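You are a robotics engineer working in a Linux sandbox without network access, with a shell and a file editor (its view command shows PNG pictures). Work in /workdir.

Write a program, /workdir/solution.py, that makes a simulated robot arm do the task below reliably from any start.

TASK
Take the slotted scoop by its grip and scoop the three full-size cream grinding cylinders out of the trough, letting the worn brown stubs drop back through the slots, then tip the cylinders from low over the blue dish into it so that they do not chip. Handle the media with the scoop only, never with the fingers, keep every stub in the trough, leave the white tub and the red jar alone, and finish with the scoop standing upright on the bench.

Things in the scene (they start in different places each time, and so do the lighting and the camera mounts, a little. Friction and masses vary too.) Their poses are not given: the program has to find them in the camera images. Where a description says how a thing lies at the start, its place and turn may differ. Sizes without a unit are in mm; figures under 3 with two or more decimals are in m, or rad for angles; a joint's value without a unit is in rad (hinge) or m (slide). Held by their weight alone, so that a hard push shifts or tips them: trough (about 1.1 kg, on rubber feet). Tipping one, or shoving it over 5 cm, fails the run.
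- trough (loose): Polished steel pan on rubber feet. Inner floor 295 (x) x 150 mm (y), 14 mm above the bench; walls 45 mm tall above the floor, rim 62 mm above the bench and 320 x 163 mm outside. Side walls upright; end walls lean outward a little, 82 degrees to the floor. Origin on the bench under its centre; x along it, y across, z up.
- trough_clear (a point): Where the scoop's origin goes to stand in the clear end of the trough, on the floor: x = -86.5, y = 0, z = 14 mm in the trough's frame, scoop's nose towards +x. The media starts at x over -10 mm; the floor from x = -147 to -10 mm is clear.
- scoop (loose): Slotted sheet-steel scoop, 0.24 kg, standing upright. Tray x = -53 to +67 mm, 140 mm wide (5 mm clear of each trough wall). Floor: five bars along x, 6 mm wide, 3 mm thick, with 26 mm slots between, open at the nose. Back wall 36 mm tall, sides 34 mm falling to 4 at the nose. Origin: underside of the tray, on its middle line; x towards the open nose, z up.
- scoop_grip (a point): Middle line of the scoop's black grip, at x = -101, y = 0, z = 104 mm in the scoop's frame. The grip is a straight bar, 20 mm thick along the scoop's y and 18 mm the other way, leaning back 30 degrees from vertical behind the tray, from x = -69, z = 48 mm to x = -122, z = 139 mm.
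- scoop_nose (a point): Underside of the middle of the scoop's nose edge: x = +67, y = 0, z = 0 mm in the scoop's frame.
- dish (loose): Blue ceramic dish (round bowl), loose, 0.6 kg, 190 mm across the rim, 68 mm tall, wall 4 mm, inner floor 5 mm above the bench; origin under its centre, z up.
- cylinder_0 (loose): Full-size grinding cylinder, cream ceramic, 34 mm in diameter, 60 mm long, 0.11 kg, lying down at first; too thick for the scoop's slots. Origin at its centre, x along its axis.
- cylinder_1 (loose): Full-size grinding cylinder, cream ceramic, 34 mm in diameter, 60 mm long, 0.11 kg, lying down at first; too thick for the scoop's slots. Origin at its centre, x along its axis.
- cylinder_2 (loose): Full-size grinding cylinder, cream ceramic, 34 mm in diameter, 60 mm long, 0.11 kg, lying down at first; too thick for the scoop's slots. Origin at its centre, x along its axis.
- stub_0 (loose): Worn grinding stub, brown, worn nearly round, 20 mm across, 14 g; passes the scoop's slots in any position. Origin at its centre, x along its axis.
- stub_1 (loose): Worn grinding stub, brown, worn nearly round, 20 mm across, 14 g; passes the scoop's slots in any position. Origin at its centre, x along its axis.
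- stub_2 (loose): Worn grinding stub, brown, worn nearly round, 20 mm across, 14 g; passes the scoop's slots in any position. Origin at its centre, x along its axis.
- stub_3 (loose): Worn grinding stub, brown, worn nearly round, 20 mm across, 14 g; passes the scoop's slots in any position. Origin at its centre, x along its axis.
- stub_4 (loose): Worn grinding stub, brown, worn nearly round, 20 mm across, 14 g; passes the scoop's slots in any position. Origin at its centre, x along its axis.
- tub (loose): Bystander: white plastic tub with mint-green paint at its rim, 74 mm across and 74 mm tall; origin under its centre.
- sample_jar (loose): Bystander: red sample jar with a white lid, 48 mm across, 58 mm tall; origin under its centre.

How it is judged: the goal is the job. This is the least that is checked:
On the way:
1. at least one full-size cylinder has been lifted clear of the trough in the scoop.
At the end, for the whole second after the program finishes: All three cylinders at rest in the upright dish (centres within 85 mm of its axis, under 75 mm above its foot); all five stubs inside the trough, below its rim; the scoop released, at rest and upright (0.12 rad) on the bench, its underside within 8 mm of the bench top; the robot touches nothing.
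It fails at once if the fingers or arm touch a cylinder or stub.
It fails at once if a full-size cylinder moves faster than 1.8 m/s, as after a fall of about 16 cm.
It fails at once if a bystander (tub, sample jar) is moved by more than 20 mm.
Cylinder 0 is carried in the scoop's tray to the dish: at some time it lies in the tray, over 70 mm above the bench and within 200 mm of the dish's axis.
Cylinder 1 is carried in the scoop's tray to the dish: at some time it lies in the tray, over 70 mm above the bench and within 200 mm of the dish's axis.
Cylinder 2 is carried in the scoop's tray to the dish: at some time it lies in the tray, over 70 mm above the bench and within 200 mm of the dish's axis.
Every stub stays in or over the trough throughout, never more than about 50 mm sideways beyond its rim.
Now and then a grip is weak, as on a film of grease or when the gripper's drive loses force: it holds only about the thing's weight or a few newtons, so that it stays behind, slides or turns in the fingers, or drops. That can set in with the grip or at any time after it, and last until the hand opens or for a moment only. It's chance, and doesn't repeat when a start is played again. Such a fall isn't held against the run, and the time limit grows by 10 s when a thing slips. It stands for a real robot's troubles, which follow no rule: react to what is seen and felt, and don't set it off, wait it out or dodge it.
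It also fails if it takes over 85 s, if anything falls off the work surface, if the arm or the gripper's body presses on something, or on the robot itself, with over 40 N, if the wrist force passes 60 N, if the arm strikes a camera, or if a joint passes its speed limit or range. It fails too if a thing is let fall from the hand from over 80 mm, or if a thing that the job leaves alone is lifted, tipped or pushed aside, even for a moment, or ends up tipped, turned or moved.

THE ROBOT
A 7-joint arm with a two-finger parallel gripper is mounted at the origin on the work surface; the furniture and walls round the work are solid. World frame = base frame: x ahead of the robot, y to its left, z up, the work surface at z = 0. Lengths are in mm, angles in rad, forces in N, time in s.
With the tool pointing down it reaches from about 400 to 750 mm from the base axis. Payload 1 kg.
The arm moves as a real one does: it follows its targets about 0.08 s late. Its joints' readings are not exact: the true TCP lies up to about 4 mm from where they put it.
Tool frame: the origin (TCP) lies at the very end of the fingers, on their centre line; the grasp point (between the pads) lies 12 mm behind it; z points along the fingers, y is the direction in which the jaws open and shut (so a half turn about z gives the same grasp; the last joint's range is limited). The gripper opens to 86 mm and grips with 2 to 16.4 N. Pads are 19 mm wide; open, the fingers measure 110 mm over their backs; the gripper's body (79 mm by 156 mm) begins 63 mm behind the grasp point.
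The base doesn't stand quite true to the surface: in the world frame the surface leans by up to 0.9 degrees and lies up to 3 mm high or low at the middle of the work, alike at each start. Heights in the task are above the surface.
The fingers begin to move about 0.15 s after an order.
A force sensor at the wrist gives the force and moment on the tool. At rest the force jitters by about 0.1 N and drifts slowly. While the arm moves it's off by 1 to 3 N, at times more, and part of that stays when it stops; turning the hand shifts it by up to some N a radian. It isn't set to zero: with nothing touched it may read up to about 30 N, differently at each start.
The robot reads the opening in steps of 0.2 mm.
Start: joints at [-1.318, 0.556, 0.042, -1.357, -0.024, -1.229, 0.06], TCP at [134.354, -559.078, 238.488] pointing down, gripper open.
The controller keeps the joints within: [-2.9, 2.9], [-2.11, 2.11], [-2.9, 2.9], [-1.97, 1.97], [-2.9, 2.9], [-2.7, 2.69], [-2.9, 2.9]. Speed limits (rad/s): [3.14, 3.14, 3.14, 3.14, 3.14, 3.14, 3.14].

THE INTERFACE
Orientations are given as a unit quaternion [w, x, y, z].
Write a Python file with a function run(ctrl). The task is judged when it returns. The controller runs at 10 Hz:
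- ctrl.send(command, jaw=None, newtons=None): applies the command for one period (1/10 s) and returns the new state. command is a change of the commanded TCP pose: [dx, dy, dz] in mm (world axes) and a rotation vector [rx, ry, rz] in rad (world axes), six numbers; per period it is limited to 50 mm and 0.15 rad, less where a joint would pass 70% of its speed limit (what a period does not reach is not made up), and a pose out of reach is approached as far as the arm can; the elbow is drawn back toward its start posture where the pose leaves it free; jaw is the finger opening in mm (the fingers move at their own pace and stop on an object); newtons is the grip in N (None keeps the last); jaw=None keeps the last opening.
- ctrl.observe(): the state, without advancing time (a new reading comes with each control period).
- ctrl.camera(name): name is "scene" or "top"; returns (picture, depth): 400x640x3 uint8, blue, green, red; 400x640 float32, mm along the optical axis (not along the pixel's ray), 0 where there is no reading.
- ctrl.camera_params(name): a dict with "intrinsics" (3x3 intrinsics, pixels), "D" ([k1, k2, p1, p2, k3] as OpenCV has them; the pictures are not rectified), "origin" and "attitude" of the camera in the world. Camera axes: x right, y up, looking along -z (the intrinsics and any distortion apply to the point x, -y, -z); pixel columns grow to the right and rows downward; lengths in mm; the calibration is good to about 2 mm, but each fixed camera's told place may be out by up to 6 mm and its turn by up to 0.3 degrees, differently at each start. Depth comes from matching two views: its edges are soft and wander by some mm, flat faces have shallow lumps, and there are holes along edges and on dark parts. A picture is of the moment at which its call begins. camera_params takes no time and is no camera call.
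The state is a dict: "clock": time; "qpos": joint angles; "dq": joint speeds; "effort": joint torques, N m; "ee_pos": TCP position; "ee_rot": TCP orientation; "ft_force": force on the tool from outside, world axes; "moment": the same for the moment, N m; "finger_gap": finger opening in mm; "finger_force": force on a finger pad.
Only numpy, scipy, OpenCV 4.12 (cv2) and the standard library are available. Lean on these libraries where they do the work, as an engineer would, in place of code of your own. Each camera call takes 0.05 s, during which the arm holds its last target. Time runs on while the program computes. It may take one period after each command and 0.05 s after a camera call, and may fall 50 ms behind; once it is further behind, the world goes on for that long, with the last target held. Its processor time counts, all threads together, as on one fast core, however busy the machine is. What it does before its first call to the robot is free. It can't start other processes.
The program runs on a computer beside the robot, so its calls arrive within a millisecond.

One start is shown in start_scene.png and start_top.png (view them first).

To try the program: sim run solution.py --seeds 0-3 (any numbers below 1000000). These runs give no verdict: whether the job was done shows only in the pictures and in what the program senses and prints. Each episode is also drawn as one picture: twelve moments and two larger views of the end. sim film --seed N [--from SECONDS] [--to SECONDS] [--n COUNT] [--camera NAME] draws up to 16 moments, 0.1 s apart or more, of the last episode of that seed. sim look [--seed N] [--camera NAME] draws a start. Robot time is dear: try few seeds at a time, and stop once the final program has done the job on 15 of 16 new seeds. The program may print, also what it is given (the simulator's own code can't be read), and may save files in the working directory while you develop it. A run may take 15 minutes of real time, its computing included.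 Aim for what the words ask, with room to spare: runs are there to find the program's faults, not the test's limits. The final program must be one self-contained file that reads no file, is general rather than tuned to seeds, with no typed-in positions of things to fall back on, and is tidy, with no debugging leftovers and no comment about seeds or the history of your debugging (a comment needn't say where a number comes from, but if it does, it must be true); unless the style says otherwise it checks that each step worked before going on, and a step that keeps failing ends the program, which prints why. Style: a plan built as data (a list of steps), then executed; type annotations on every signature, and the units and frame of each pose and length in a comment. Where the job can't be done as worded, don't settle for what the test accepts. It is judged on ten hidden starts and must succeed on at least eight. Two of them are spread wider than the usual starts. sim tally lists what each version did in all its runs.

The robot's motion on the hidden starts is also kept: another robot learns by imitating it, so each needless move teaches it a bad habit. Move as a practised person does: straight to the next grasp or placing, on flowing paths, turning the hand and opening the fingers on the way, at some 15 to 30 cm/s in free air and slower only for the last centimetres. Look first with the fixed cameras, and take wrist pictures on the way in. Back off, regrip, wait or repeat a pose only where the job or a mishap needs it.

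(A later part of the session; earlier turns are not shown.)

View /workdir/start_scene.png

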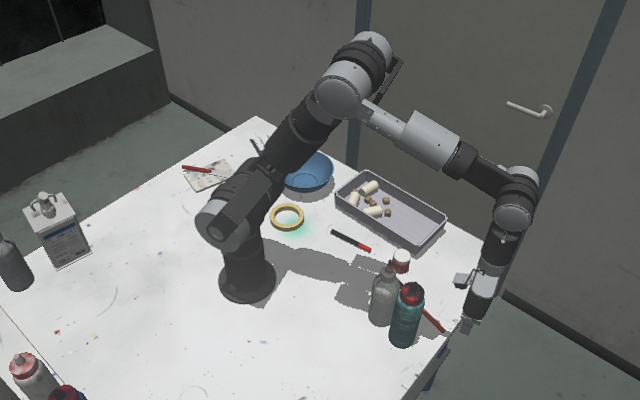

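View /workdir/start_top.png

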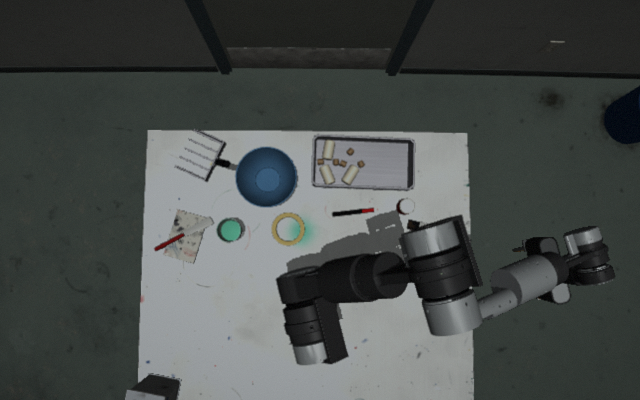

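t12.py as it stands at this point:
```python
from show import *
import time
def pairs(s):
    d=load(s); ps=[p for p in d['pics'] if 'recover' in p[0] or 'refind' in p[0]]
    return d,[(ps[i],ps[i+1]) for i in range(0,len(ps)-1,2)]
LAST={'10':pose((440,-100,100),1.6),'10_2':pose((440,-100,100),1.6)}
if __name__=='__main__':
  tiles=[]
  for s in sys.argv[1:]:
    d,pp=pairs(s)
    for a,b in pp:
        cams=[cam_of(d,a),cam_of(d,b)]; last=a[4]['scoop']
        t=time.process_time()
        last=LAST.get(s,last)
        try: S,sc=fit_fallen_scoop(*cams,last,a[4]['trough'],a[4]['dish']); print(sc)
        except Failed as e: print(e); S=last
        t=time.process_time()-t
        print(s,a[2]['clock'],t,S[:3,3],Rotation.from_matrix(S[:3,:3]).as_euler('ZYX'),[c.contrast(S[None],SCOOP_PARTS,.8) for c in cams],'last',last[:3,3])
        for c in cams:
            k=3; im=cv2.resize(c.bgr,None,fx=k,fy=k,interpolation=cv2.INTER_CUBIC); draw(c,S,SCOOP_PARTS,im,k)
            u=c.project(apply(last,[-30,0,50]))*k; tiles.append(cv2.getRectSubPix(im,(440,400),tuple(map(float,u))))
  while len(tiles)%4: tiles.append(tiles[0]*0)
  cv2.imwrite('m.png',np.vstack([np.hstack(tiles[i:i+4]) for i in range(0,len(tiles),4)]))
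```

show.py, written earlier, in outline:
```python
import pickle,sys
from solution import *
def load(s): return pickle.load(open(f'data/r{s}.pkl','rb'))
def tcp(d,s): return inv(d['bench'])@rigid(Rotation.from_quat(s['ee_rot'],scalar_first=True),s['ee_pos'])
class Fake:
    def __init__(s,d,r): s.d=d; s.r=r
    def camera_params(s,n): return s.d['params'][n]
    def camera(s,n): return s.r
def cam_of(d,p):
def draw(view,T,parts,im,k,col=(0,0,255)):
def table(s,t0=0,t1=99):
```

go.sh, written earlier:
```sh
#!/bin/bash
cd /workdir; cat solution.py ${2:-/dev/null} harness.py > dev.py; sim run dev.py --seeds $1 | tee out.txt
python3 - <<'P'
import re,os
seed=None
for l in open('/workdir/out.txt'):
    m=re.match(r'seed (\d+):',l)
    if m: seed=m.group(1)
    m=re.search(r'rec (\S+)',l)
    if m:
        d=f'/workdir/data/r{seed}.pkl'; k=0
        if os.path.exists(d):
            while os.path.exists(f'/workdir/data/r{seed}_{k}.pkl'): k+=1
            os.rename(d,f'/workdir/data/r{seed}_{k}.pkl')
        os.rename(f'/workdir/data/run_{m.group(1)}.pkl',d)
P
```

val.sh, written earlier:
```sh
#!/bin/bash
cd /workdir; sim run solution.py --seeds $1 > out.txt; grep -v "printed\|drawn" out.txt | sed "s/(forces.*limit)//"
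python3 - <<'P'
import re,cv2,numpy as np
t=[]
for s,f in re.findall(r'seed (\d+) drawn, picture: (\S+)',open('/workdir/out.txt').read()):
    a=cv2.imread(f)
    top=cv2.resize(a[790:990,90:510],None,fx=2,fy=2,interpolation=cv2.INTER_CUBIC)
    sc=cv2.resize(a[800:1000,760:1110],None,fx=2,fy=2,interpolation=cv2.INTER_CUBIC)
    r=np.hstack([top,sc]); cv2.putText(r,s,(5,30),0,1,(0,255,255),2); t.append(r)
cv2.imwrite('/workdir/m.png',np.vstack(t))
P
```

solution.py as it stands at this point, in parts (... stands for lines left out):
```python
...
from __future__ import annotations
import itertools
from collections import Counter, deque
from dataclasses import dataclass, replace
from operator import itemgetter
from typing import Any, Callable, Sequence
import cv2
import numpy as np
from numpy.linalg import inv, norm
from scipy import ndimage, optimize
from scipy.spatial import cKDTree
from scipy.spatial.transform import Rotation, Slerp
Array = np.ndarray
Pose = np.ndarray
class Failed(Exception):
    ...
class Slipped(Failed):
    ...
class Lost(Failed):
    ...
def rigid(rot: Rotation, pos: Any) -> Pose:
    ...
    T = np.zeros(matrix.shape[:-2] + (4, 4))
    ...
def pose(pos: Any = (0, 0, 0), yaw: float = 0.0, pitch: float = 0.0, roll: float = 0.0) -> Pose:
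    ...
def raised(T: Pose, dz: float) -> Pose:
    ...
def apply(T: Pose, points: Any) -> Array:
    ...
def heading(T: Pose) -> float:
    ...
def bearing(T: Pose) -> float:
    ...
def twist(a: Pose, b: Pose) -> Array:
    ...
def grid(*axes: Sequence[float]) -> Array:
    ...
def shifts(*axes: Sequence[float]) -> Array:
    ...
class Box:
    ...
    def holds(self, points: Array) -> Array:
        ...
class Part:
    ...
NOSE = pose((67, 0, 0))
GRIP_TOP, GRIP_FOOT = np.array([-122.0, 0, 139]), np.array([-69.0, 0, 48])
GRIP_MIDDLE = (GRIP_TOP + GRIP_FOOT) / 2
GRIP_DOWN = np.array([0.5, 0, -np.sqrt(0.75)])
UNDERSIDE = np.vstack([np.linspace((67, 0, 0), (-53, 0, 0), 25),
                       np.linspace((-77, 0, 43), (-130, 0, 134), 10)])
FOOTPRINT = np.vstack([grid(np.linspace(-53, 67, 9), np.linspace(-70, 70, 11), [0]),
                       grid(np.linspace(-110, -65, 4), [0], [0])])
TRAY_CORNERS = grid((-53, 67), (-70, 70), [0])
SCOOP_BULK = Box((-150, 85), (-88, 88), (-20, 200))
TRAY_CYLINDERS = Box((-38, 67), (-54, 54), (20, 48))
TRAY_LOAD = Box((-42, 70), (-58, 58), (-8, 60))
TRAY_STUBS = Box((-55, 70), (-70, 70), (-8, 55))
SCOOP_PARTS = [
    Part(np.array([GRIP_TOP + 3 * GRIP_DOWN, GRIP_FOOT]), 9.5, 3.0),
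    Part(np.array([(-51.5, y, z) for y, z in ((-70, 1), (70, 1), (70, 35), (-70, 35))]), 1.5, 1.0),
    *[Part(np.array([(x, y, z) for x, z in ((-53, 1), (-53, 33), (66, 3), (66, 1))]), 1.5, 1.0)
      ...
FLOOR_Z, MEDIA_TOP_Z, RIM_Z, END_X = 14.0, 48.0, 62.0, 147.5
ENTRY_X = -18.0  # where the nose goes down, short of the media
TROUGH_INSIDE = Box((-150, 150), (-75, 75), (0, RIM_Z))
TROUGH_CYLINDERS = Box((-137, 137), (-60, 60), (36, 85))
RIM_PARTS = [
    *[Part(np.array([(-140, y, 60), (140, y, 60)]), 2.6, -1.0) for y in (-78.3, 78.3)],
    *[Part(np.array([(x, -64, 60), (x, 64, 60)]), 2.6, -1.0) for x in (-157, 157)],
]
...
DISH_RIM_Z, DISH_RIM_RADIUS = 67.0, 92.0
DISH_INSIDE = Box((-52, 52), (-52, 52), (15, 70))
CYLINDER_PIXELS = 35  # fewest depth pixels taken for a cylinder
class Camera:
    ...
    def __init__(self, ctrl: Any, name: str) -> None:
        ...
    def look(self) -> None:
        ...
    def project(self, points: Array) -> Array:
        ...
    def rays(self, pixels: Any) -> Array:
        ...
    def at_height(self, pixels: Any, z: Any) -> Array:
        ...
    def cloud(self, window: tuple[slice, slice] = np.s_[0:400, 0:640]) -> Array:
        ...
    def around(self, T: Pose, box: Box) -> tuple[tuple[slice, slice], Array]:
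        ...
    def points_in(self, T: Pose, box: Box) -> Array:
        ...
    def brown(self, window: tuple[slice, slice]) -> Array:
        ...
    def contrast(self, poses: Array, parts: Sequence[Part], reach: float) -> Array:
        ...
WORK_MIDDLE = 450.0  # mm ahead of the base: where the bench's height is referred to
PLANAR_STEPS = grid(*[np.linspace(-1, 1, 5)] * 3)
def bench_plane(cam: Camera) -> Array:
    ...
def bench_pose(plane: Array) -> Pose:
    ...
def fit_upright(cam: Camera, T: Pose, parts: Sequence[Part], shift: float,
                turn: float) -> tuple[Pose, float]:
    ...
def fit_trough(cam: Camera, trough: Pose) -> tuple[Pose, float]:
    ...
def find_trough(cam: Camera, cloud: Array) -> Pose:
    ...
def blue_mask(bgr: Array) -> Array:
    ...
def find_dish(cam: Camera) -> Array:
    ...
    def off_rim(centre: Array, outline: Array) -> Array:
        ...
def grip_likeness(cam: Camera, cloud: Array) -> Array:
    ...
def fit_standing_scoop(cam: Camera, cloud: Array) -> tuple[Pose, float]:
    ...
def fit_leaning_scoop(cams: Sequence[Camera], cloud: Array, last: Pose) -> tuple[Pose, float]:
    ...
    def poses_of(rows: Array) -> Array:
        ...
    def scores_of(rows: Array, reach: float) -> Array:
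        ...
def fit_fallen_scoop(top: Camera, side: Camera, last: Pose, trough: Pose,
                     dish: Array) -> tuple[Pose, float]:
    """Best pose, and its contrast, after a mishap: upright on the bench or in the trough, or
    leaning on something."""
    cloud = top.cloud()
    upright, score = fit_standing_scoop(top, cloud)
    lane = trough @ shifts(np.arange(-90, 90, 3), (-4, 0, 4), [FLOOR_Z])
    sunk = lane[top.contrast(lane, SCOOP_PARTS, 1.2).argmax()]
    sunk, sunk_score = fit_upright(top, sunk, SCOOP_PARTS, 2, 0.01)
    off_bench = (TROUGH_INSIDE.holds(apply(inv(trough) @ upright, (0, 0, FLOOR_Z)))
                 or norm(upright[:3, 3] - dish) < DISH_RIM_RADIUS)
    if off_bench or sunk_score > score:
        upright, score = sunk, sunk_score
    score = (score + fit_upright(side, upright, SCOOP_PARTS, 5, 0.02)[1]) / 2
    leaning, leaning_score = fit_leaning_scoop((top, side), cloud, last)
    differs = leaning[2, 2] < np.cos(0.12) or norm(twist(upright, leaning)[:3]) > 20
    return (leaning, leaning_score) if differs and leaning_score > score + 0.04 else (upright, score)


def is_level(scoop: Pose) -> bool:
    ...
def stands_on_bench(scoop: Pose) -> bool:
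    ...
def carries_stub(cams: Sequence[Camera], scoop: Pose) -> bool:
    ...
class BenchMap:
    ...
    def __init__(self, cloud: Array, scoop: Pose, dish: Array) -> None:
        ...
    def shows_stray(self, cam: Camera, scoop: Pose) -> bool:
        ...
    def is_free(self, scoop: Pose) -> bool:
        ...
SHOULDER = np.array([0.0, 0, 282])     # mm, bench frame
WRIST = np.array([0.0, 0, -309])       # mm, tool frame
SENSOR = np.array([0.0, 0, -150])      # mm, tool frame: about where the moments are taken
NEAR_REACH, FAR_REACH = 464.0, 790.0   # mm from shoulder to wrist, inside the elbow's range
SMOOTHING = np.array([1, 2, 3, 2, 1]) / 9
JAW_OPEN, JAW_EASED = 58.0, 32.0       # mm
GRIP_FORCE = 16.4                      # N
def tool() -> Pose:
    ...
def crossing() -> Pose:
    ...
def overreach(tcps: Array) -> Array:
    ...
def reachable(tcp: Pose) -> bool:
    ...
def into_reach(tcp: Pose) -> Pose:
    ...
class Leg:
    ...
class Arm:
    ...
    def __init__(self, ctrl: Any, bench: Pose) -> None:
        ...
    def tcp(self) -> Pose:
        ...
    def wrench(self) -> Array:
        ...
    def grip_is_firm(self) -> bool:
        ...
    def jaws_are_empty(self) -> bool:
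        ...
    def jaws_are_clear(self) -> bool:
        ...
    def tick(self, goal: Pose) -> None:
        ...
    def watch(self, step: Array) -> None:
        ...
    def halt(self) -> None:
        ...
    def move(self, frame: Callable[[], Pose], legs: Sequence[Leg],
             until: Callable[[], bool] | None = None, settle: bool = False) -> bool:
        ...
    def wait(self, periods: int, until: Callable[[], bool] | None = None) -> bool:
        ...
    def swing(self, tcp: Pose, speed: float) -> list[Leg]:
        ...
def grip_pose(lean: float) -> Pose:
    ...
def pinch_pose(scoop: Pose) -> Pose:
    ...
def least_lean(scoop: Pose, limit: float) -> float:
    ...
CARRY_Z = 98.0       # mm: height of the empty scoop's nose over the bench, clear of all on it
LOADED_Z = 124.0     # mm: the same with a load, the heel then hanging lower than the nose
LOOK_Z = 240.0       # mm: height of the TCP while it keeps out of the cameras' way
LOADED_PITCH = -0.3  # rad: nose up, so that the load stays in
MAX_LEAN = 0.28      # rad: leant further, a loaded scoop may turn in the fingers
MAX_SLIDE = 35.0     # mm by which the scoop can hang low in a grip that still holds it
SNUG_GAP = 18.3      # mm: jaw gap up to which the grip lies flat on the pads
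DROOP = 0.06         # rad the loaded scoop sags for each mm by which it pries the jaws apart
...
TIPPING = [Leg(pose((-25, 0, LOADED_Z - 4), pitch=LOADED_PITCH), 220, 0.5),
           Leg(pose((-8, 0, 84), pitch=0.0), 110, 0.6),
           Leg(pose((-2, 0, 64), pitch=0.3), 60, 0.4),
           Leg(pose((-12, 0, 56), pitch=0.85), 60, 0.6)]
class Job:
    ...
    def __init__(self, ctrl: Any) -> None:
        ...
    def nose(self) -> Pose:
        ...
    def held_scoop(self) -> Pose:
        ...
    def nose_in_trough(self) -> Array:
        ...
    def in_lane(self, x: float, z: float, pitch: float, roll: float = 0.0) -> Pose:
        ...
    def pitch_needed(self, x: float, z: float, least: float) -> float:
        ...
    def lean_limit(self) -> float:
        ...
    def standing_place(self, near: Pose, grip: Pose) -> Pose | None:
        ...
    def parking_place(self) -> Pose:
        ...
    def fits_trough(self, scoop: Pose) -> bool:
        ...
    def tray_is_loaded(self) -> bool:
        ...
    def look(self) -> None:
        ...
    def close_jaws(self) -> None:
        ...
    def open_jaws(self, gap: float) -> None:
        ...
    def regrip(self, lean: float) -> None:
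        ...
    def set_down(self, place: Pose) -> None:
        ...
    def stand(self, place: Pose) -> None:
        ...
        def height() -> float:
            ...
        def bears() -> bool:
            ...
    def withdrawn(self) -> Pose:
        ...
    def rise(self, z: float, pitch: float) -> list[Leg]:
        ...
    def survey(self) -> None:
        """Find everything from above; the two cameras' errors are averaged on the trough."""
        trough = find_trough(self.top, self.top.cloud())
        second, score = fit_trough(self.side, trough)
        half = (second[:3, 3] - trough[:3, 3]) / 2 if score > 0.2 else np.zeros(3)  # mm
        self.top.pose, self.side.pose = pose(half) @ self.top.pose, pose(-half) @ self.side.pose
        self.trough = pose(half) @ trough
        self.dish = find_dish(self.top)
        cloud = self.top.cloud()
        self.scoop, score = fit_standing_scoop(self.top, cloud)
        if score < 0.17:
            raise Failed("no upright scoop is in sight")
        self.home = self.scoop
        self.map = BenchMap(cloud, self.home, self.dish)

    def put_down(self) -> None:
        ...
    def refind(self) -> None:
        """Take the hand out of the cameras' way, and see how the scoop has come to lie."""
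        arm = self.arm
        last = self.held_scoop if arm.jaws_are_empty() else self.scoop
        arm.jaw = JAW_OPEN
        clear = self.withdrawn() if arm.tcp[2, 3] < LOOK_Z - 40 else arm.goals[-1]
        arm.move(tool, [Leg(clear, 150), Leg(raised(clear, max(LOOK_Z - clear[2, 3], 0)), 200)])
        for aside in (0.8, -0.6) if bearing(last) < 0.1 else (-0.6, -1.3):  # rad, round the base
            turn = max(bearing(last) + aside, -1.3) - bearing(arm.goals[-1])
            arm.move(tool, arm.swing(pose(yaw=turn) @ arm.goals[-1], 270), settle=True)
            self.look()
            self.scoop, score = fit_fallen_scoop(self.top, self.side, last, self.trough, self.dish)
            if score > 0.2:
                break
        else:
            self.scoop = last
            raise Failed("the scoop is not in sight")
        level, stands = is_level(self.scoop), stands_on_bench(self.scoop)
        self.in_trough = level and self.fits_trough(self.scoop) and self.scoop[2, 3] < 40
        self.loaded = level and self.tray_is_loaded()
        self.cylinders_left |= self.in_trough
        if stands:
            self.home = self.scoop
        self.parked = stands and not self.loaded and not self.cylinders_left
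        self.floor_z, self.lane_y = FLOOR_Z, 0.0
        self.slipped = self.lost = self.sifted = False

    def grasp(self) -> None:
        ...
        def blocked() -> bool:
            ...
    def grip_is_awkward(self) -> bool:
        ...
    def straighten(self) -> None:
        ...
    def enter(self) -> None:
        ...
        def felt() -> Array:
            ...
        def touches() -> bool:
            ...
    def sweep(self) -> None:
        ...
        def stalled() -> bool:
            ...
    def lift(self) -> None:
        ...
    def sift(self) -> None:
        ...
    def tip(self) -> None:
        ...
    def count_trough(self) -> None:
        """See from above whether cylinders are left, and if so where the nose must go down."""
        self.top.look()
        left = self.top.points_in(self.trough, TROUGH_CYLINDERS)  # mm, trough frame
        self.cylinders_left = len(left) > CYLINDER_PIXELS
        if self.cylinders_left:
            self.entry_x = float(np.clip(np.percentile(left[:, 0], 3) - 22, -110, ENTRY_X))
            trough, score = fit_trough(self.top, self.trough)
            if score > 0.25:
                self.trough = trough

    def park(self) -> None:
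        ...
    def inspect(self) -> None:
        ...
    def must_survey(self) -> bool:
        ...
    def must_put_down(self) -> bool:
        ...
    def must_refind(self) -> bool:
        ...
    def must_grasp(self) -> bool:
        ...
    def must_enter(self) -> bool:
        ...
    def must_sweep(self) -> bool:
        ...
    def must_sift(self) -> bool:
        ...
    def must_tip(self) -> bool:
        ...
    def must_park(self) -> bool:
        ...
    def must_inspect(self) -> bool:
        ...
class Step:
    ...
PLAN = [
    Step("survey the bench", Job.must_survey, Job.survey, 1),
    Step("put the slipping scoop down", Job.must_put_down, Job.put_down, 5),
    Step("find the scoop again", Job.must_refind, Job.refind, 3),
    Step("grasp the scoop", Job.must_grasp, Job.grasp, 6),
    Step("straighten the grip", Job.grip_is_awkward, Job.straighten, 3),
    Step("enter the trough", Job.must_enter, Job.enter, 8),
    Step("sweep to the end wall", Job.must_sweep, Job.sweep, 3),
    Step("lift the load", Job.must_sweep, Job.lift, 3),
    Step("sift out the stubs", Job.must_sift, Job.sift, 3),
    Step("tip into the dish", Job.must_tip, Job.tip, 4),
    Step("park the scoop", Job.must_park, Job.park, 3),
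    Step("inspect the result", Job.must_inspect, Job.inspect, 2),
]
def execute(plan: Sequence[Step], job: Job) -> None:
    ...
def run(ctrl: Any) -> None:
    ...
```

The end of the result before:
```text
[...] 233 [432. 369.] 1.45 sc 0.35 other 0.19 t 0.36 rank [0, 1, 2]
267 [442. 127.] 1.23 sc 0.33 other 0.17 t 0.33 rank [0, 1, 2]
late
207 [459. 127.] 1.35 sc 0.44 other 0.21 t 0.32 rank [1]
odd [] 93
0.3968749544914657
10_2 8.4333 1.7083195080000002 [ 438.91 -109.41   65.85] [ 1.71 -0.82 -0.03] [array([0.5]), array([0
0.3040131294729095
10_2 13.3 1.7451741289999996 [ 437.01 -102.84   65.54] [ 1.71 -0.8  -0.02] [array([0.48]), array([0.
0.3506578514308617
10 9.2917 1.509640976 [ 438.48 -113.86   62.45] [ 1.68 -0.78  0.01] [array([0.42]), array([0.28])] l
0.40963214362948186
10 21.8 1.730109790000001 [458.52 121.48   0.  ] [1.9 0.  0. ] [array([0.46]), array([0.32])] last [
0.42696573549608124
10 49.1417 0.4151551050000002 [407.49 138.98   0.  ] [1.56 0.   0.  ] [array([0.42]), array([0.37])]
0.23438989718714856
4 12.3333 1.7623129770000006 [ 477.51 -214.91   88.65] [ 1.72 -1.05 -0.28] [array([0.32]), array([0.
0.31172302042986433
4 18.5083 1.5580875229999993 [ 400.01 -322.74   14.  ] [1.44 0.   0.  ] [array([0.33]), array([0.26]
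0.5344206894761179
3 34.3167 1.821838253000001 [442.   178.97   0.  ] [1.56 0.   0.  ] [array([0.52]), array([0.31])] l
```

```bash
cd /workdir && python3 - <<'E'
s=open('solution.py').read()
def rep(a,b,n=1):
    global s
    assert s.count(a)==n,(s.count(a),a)
    s=s.replace(a,b)
rep("        if score < 0.17:\n            raise Failed(\"no upright","        if score < 0.22:\n            raise Failed(\"no upright")
rep("    score = (score + fit_upright(side, upright, SCOOP_PARTS, 5, 0.02)[1]) / 2\n","    in_both = (score + fit_upright(side, upright, SCOOP_PARTS, 5, 0.02)[1]) / 2\n")
rep("leaning_score > score + 0.04 else","leaning_score > in_both + 0.04 else")
rep("            if score > 0.2:\n                break","            if score > 0.25:\n                break")
open('solution.py','w').write(s)
E
python3 t12.py 10_2 10 4 3 | grep -v "^[0-9]*_*[0-9]* [0-9]" ; awk 'length>105 {print FNR": "$0}' solution.py; sed -n '/^def grip_likeness/,/^class BenchMap/p' solution.py; md5sum solution.py; ./val.sh 300-303
```

View /workdir/m.png

```text
0.3968749544914657
0.3040131294729095
0.3506578514308617
0.46361134789726993
0.4241963344080586
0.23438989718714856
0.3318588481927408
0.5193331268960635
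def grip_likeness(cam: Camera, cloud: Array) -> Array:
    """For each pixel, how far (0 to 1) it looks like the scoop's grip: a narrow thing, darker than
    its surroundings, that neither lies flat on the bench nor borders on the arm."""
    z = cloud[..., 2]
    surroundings = cv2.morphologyEx(cam.grey, cv2.MORPH_CLOSE, np.ones((13, 13)))
    arm = cv2.dilate(np.uint8(z > 220), np.ones((17, 17))) > 0
    return cv2.blur((1 - cam.grey / (surroundings + 1)) * ~((z < 35) | arm), (5, 5))


def fit_standing_scoop(cam: Camera, cloud: Array) -> tuple[Pose, float]:
    """Best pose, and its contrast, for the scoop standing on the bench: round each grip-like
    spot, every heading is tried at which the bench shows through the tray."""
    likeness = grip_likeness(cam, cloud)
    bare = cv2.blur(np.float32(np.abs(cloud[..., 2]) < 15), (31, 31))
    turns = rigid(Rotation.from_euler("z", np.arange(0, 2 * np.pi, 0.07)[:, None]), (0, 0, 0))
    peaks = (likeness == cv2.dilate(likeness, np.ones((21, 21)))) & (likeness > 0.25) & (bare > 0.15)
    candidates, merits = [], []
    for row, column in np.argwhere(peaks):
        for along in (-36, -12, 12):  # mm down the grip from its middle to the spot
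            spot = GRIP_MIDDLE + along * GRIP_DOWN  # mm, scoop frame
            guesses = pose(cam.at_height((column, row), spot[2])) @ turns @ pose(-spot)
            under = cam.project((guesses @ pose((15, 0, 0)))[:, :3, 3])[:, ::-1].T
            guesses = guesses[ndimage.map_coordinates(bare, under, order=0) > 0.6]
            if len(guesses):
                scores = cam.contrast(guesses, SCOOP_PARTS, 1.5)
                candidates.append(guesses[scores.argmax()])
                merits.append(scores.max() + 0.3 * likeness[row, column])
    fits = [fit_upright(cam, candidates[i], SCOOP_PARTS, 9, 0.1) for i in np.argsort(merits)[-9:]]
    return max(fits, key=itemgetter(1), default=(np.eye(4), 0.0))


def fit_leaning_scoop(cams: Sequence[Camera], cloud: Array, last: Pose) -> tuple[Pose, float]:
    """Best pose at any tilt, and its contrast, near where the scoop last was: poses are drawn
    with the grip on a grip-like pixel of the first camera, and the best of them refined."""
    rng = np.random.default_rng(0)

    def poses_of(rows: Array) -> Array:
        """Rows of the grip's middle (mm) and yaw, pitch and roll (rad), as scoop poses."""
        return rigid(Rotation.from_euler("ZYX", rows[:, 3:]), rows[:, :3]) @ pose(-GRIP_MIDDLE)

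    def scores_of(rows: Array, reach: float) -> Array:
        poses = poses_of(rows)
        lowest = (poses[:, 2, :3] @ TRAY_CORNERS.T).min(1) + poses[:, 2, 3]  # mm
        rests = (lowest > -8) & (lowest < DISH_RIM_Z + 8)
        return rests * np.mean([cam.contrast(poses, SCOOP_PARTS, reach) for cam in cams], axis=0)

    pixels = np.argwhere(grip_likeness(cams[0], cloud) > 0.33)[:, ::-1]
    pixels = pixels[norm(cams[0].at_height(pixels, 110) - apply(last, GRIP_MIDDLE), axis=1) < 220]
    if not len(pixels):
        return last, 0.0
    count = 9000
    middles = cams[0].at_height(rng.choice(pixels, count), rng.uniform(45, 180, (count, 1)))
    rows = np.c_[middles, rng.normal((heading(last), 0, 0), (0.25, 0.5, 0.15), (count, 3))]
    rows = rows[np.argsort(scores_of(rows, 1.8))[-10:]]
    spread = np.array([5, 5, 6, 0.07, 0.08, 0.07])  # mm and rad
    for shrink in 0.75 ** np.arange(9):
        tries = rows[:, None] + rng.normal(size=(len(rows), 70, 6)) * spread * shrink
        tries[:, 0] = rows
        scores = scores_of(tries.reshape(-1, 6), max(0.8, 1.6 * shrink)).reshape(len(rows), -1)
        rows = tries[np.arange(len(rows)), scores.argmax(1)]
    return poses_of(rows)[scores.max(1).argmax()], float(scores.max())


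def fit_fallen_scoop(top: Camera, side: Camera, last: Pose, trough: Pose,
                     dish: Array) -> tuple[Pose, float]:
    """Best pose, and its contrast, after a mishap: upright on the bench or in the trough, or
    leaning on something."""
    cloud = top.cloud()
    upright, score = fit_standing_scoop(top, cloud)
    lane = trough @ shifts(np.arange(-90, 90, 3), (-4, 0, 4), [FLOOR_Z])
    sunk = lane[top.contrast(lane, SCOOP_PARTS, 1.2).argmax()]
    sunk, sunk_score = fit_upright(top, sunk, SCOOP_PARTS, 2, 0.01)
    off_bench = (TROUGH_INSIDE.holds(apply(inv(trough) @ upright, (0, 0, FLOOR_Z)))
                 or norm(upright[:3, 3] - dish) < DISH_RIM_RADIUS)
    if off_bench or sunk_score > score:
        upright, score = sunk, sunk_score
    in_both = (score + fit_upright(side, upright, SCOOP_PARTS, 5, 0.02)[1]) / 2
    leaning, leaning_score = fit_leaning_scoop((top, side), cloud, last)
    differs = leaning[2, 2] < np.cos(0.12) or norm(twist(upright, leaning)[:3]) > 20
    return (leaning, leaning_score) if differs and leaning_score > in_both + 0.04 else (upright, score)


def is_level(scoop: Pose) -> bool:
    """Whether the scoop is near enough upright to be gripped along its grip."""
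    return bool(scoop[2, 2] > np.cos(0.3))


def stands_on_bench(scoop: Pose) -> bool:
    return bool(scoop[2, 3] < 2 and scoop[2, 2] > 0.999)


def carries_stub(cams: Sequence[Camera], scoop: Pose) -> bool:
    """Whether brown shows at the height of the raised tray, not just on the floor below it."""
    pixels = 0
    for cam in cams:
        window, points = cam.around(scoop, TRAY_STUBS)
        pixels += np.sum(cam.brown(window) & TRAY_STUBS.holds(points))
    return pixels >= 5


class BenchMap:
da35a7c5e581158df82fae9fb76011a2  solution.py
seed 300: ran (25.54 s, 0.64 s of it while the program computed)
  peaks : {'wrist_N': 7.53, 'joint_speed': 0.62}
    Done: the load is in the dish and the scoop stands on the bench.
seed 301: ran (27.63 s, 0.63 s of it while the program computed)
  peaks : {'wrist_N': 21.35, 'joint_speed': 0.61}
    24.2 s, park the scoop: the hand or the scoop struck something
    Done: the load is in the dish and the scoop stands on the bench.
seed 302: ran (26.25 s, 0.75 s of it while the program computed)
  peaks : {'wrist_N': 8.1, 'joint_speed': 0.34}
    Done: the load is in the dish and the scoop stands on the bench.
seed 303: ran (24.5 s, 0.6 s of it while the program computed)
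  peaks : {'wrist_N': 8.96, 'joint_speed': 0.65}
    Done: the load is in the dish and the scoop stands on the bench.
4 run
```

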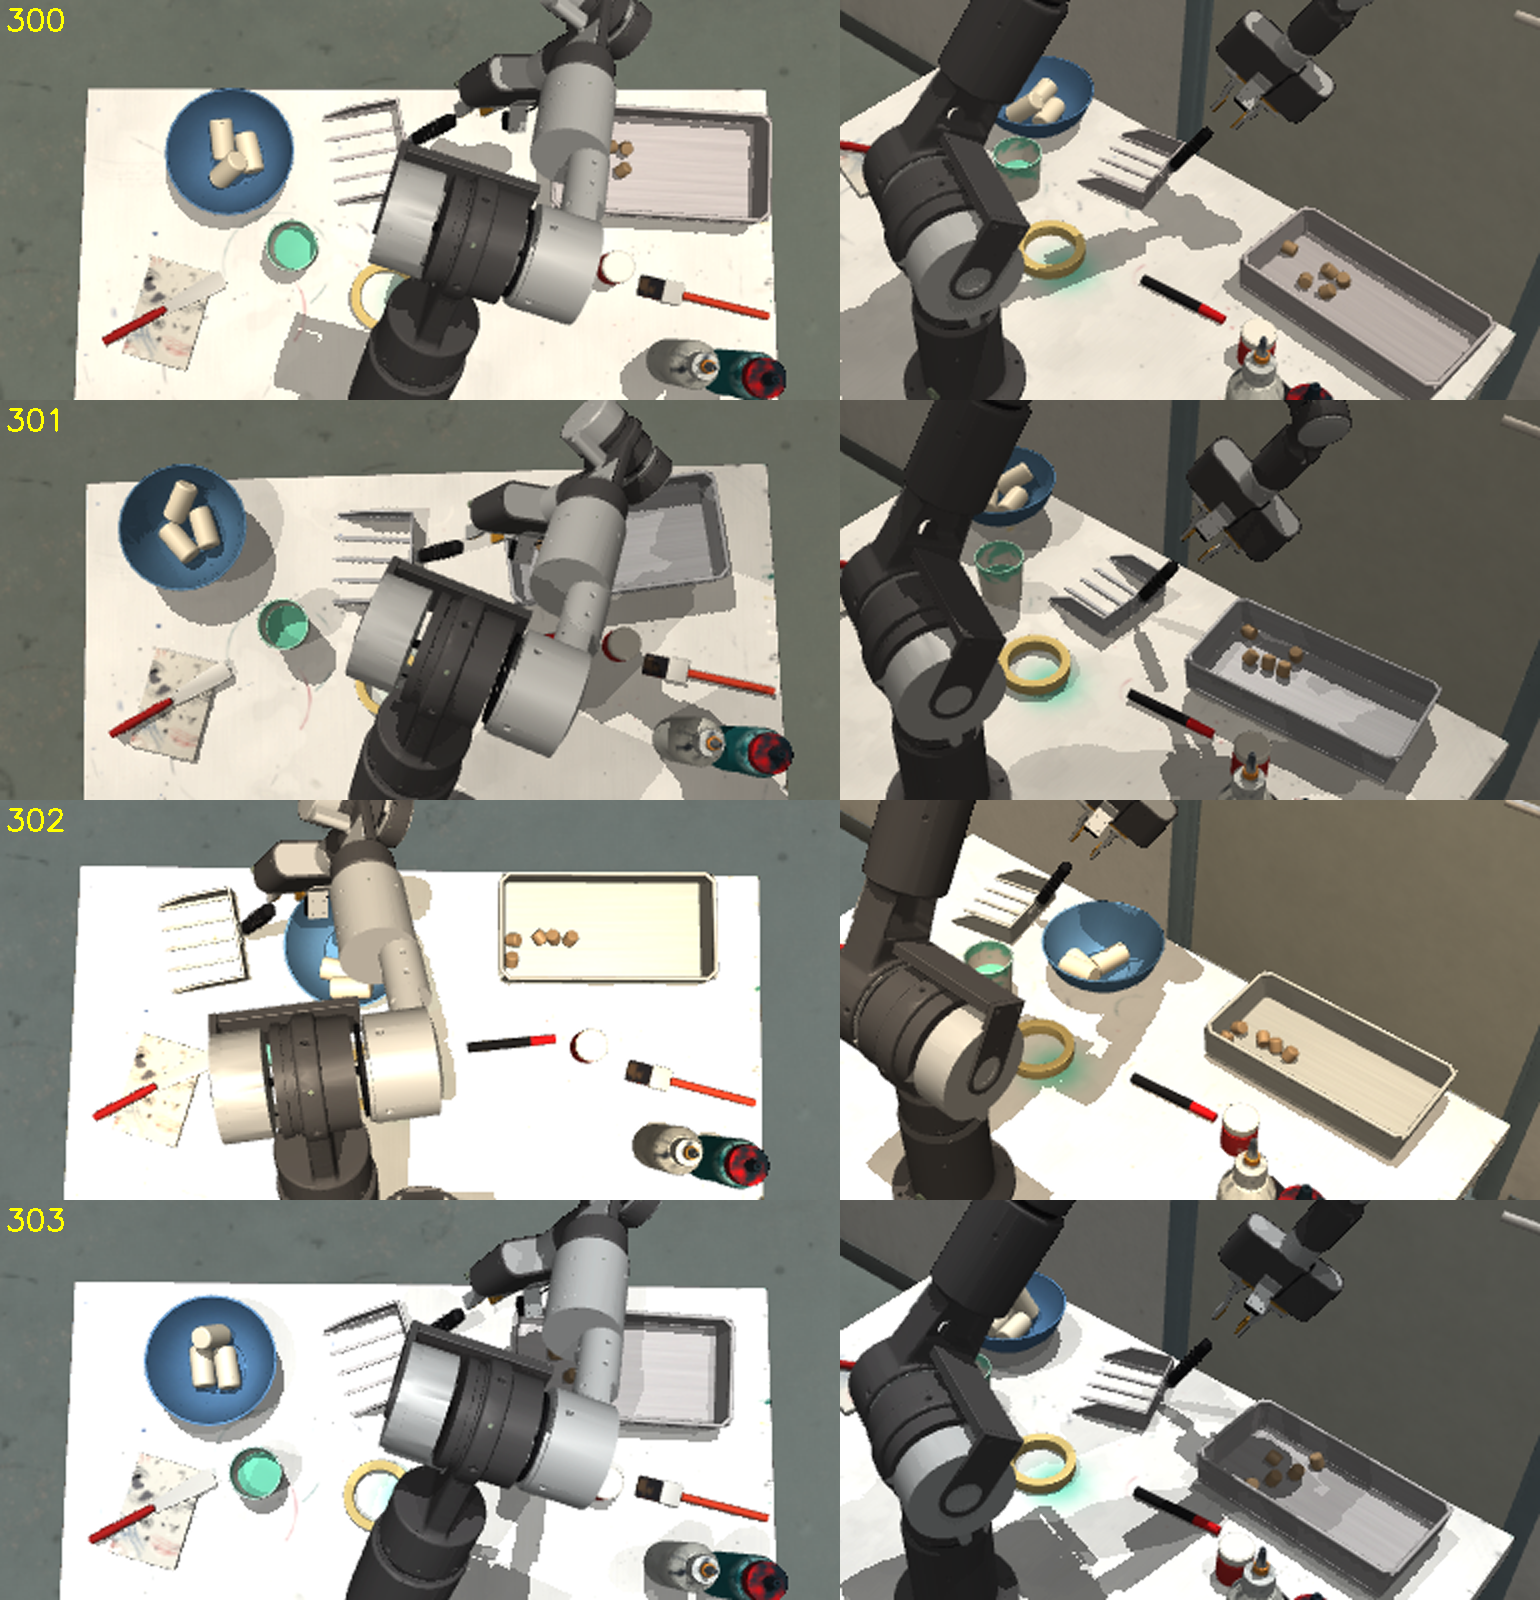

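```bash
cd /workdir && sim film --seed 302 --from 18 --to 24 --n 8 --camera top; sim film --seed 301 --from 22.8 --to 26 --n 16 --camera scene; ./go.sh 301; python3 -c "
from show import *
table(301,21.5,26)"; ls -t pics | head -4
```

```text
picture: /workdir/pics/part_11_302.png
picture: /workdir/pics/part_12_301.png
seed 301: ran (27.12 s, 0.57 s of it while the program computed)
  peaks : {'wrist_N': 29.04, 'joint_speed': 0.6}
    24.2 s, park the scoop: the hand or the scoop struck something
    24.8 s, park the scoop: the hand or the scoop struck something
    25.7 s, park the scoop: the hand or the scoop struck something
    Giving up: could not park the scoop.
    lean 0.08 floor 18.6 wall 150.7 lane 0.0 rec 1985_165_14189 gap 17.9..19.6 q4 -1.93..-0.83 q7 -0.83..0.70 q3 -0.02..0.40
1 run
21.57 tip          [616.5 -92.6  63.7] [0.   0.59 0.  ] F [-7.1  0.8  0.9] M [-0.17 -0.03 -0.07] 18.7 15.7
21.68 tip          [616.7 -93.6  62.9] [ 0.    0.65 -0.  ] F [-6.8  0.2  1.3] M [-0.18 -0.34 -0.09] 18.6 15.5
21.77 tip          [616.3 -93.   61. ] [0.   0.71 0.  ] F [-6.5  0.6  3.1] M [-0.16 -0.36 -0.08] 18.6 15.6
21.88 tip          [616.2 -92.8  59.1] [0.01 0.76 0.  ] F [-6.9  0.6  2.6] M [-0.18 -0.48 -0.09] 18.2 15.8
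22.02 tip          [614.2 -94.3  57. ] [ 0.01  0.8  -0.  ] F [-3.6  1.2  0.3] M [ 0.05 -0.81 -0.14] 17.9 16.4
22.12 tip          [ 605.7 -101.2   58.8] [-0.01  0.82 -0.01] F [-6.8 -1.6  1.5] M [-0.29 -0.49 -0.05] 17.9 16.4
22.23 tip          [603.2 -99.8  62. ] [-0.01  0.83 -0.01] F [-5.8  1.2  2.3] M [-0.08 -0.54 -0.11] 17.9 16.4
22.32 ark/set_down [600.5 -99.1  67.9] [ 0.    0.82 -0.01] F [-6.5  0.3  0.8] M [-0.06 -0.58 -0.11] 17.9 16.4
22.43 ark/set_down [ 594.7 -100.6   82.6] [-0.01  0.79 -0.02] F [-4.3 -1.4  3.5] M [-0.26 -0.61 -0.07] 17.9 16.4
22.52 ark/set_down [582.5 -97.6  90.7] [-0.02  0.74 -0.02] F [-2.8 -0.7  2.3] M [-0.3  -0.65 -0.07] 17.9 16.4
22.62 ark/set_down [563.5 -90.   94.7] [-0.03  0.67 -0.02] F [-4.1 -0.1  3.1] M [-0.09 -0.47 -0.09] 17.9 16.4
22.73 ark/set_down [539.5 -82.6  96.4] [-0.05  0.58 -0.03] F [-4.9  0.3  2.9] M [-0.07 -0.25 -0.07] 17.9 16.4
22.82 ark/set_down [515.2 -73.4  96.2] [-0.07  0.48 -0.02] F [-4.7  0.3  5.5] M [-0.   -0.06 -0.05] 17.9 16.4
22.93 ark/set_down [493.1 -64.9  95.6] [-0.08  0.38 -0.02] F [-5.   0.2  2.5] M [-0.02  0.03 -0.06] 17.9 16.4
23.02 ark/set_down [471.1 -56.7  94.7] [-0.1   0.28 -0.02] F [-3.6  0.6 -0.3] M [ 0.    0.19 -0.05] 17.9 16.4
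23.12 ark/set_down [446.7 -50.7  95.6] [-0.12  0.19 -0.02] F [-4.6  0.8  1.3] M [0.18 0.33 0.03] 17.9 16.4
23.23 ark/set_down [423.6 -47.3  91. ] [-0.14  0.11 -0.03] F [-6.7  0.4  3.6] M [-0.06  0.6  -0.09] 17.9 16.4
23.32 ark/set_down [407.3 -41.4  82. ] [-0.16  0.06 -0.02] F [-8.8  0.8  2.2] M [-0.02  0.85 -0.07] 17.9 16.4
23.43 ark/set_down [404.3 -37.4  72. ] [-0.16  0.03 -0.01] F [-5.6  1.2  1.2] M [ 0.03  0.59 -0.03] 17.9 16.4
23.52 ark/set_down [404.5 -37.1  58.5] [-0.16  0.01 -0.01] F [-5.2 -0.2 -1. ] M [-0.03  0.57 -0.06] 17.9 16.4
23.62 ark/set_down [408.3 -36.3  44. ] [-0.15  0.01 -0.01] F [-5.7  1.6  0.9] M [-0.04  0.47 -0.06] 17.9 16.4
23.73 ark/set_down [410.7 -35.7  30.2] [-0.15  0.01 -0.01] F [-5.6 -0.6  0.3] M [-0.1   0.55 -0.09] 17.9 16.4
23.82 ark/set_down [413.4 -33.5  18.8] [-0.15  0.   -0.  ] F [-3.9  0.8  0. ] M [-0.05  0.54 -0.05] 17.9 16.4
23.93 t_down/stand [415.  -32.5  11.7] [-0.15 -0.    0.  ] F [-3.6 -0.7 -0.5] M [-0.07  0.54 -0.08] 17.9 16.4
24.02 t_down/stand [415.3 -32.1   7.8] [-0.15 -0.    0.  ] F [-5.2 -0.4  1.2] M [-0.07  0.52 -0.08] 17.9 16.4
24.12 t_down/stand [416.  -31.9   6. ] [-0.15 -0.    0.  ] F [-4.8  0.3  3.9] M [-0.02  0.07 -0.08] 17.9 16.4
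24.23 t_down/stand [416.3 -32.    5.8] [-0.15 -0.01  0.  ] F [-6.8  0.8 15.5] M [ 0.21 -0.82 -0.02] 17.9 16.4
24.32 ark/set_down [416.  -32.2   5.9] [-0.15 -0.01  0.  ] F [-7.3  1.2 18.8] M [ 0.2  -1.13  0.08] 17.9 16.4
24.43 t_down/stand [416.1 -32.2   6.1] [-0.15 -0.01  0.  ] F [-8.   1.1 17.3] M [ 0.2  -0.84  0.07] 17.9 16.4
24.52 t_down/stand [416.2 -32.1   6. ] [-0.15 -0.01  0.  ] F [-8.   1.3 17.4] M [ 0.25 -0.78  0.08] 17.9 16.4
24.62 t_down/stand [416.1 -32.1   6. ] [-0.15 -0.01  0.  ] F [-7.9  1.9 18.4] M [ 0.31 -0.92  0.13] 17.9 16.4
24.73 t_down/stand [415.9 -32.2   5.8] [-0.15 -0.01  0.  ] F [-8.5  3.3 22.4] M [ 0.42 -1.29  0.2 ] 17.9 16.4
24.82 t_down/stand [414.3 -32.3   4.4] [-0.15 -0.01 -0.  ] F [-11.3   4.   29.4] M [ 0.52 -1.52  0.3 ] 18.1 16.6
24.93 ark/set_down [413.3 -33.2   3. ] [-0.15 -0.01 -0.  ] F [-10.7   2.9  27.2] M [ 0.33 -1.4   0.25] 18.4 16.7
25.02 t_down/stand [413.5 -33.2   3.3] [-0.15 -0.01 -0.  ] F [-10.4   0.7  23.9] M [-0.02 -1.17  0.05] 18.4 16.6
25.12 t_down/stand [413.9 -33.1   3.4] [-0.15 -0.01 -0.  ] F [-10.4   1.2  24.2] M [ 0.07 -1.06  0.07] 18.4 16.5
25.23 t_down/stand [413.6 -33.2   3.3] [-0.15 -0.01 -0.  ] F [-10.4   1.1  24.7] M [ 0.03 -1.16  0.08] 18.4 16.6
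25.32 t_down/stand [413.5 -33.2   3.1] [-0.15 -0.01 -0.  ] F [-11.7   2.9  27.9] M [ 0.32 -1.33  0.24] 18.4 16.6
25.43 t_down/stand [412.7 -33.3   2.3] [-0.15 -0.   -0.  ] F [-13.2   5.1  32. ] M [ 0.54 -1.54  0.36] 18.6 16.8
25.52 rk/open_jaws [412.3 -34.5   0.4] [-0.15 -0.   -0.01] F [-10.9   1.6  27.7] M [ 0.1  -1.53  0.15] 19.1 17.2
25.62 rk/open_jaws [414.1 -32.4  -2.7] [-0.15 -0.   -0.  ] F [-5.5  1.3  3.8] M [-0.01  0.23  0.  ] 22.9 0.0
25.73 park         [414.3 -32.5  -0.9] [-0.15 -0.   -0.  ] F [-3.3 -0.3  5.8] M [-0.11 -0.08 -0.06] 30.8 0.3
film_139_301.png
part_12_301.png
part_11_302.png
film_138_303.png
```

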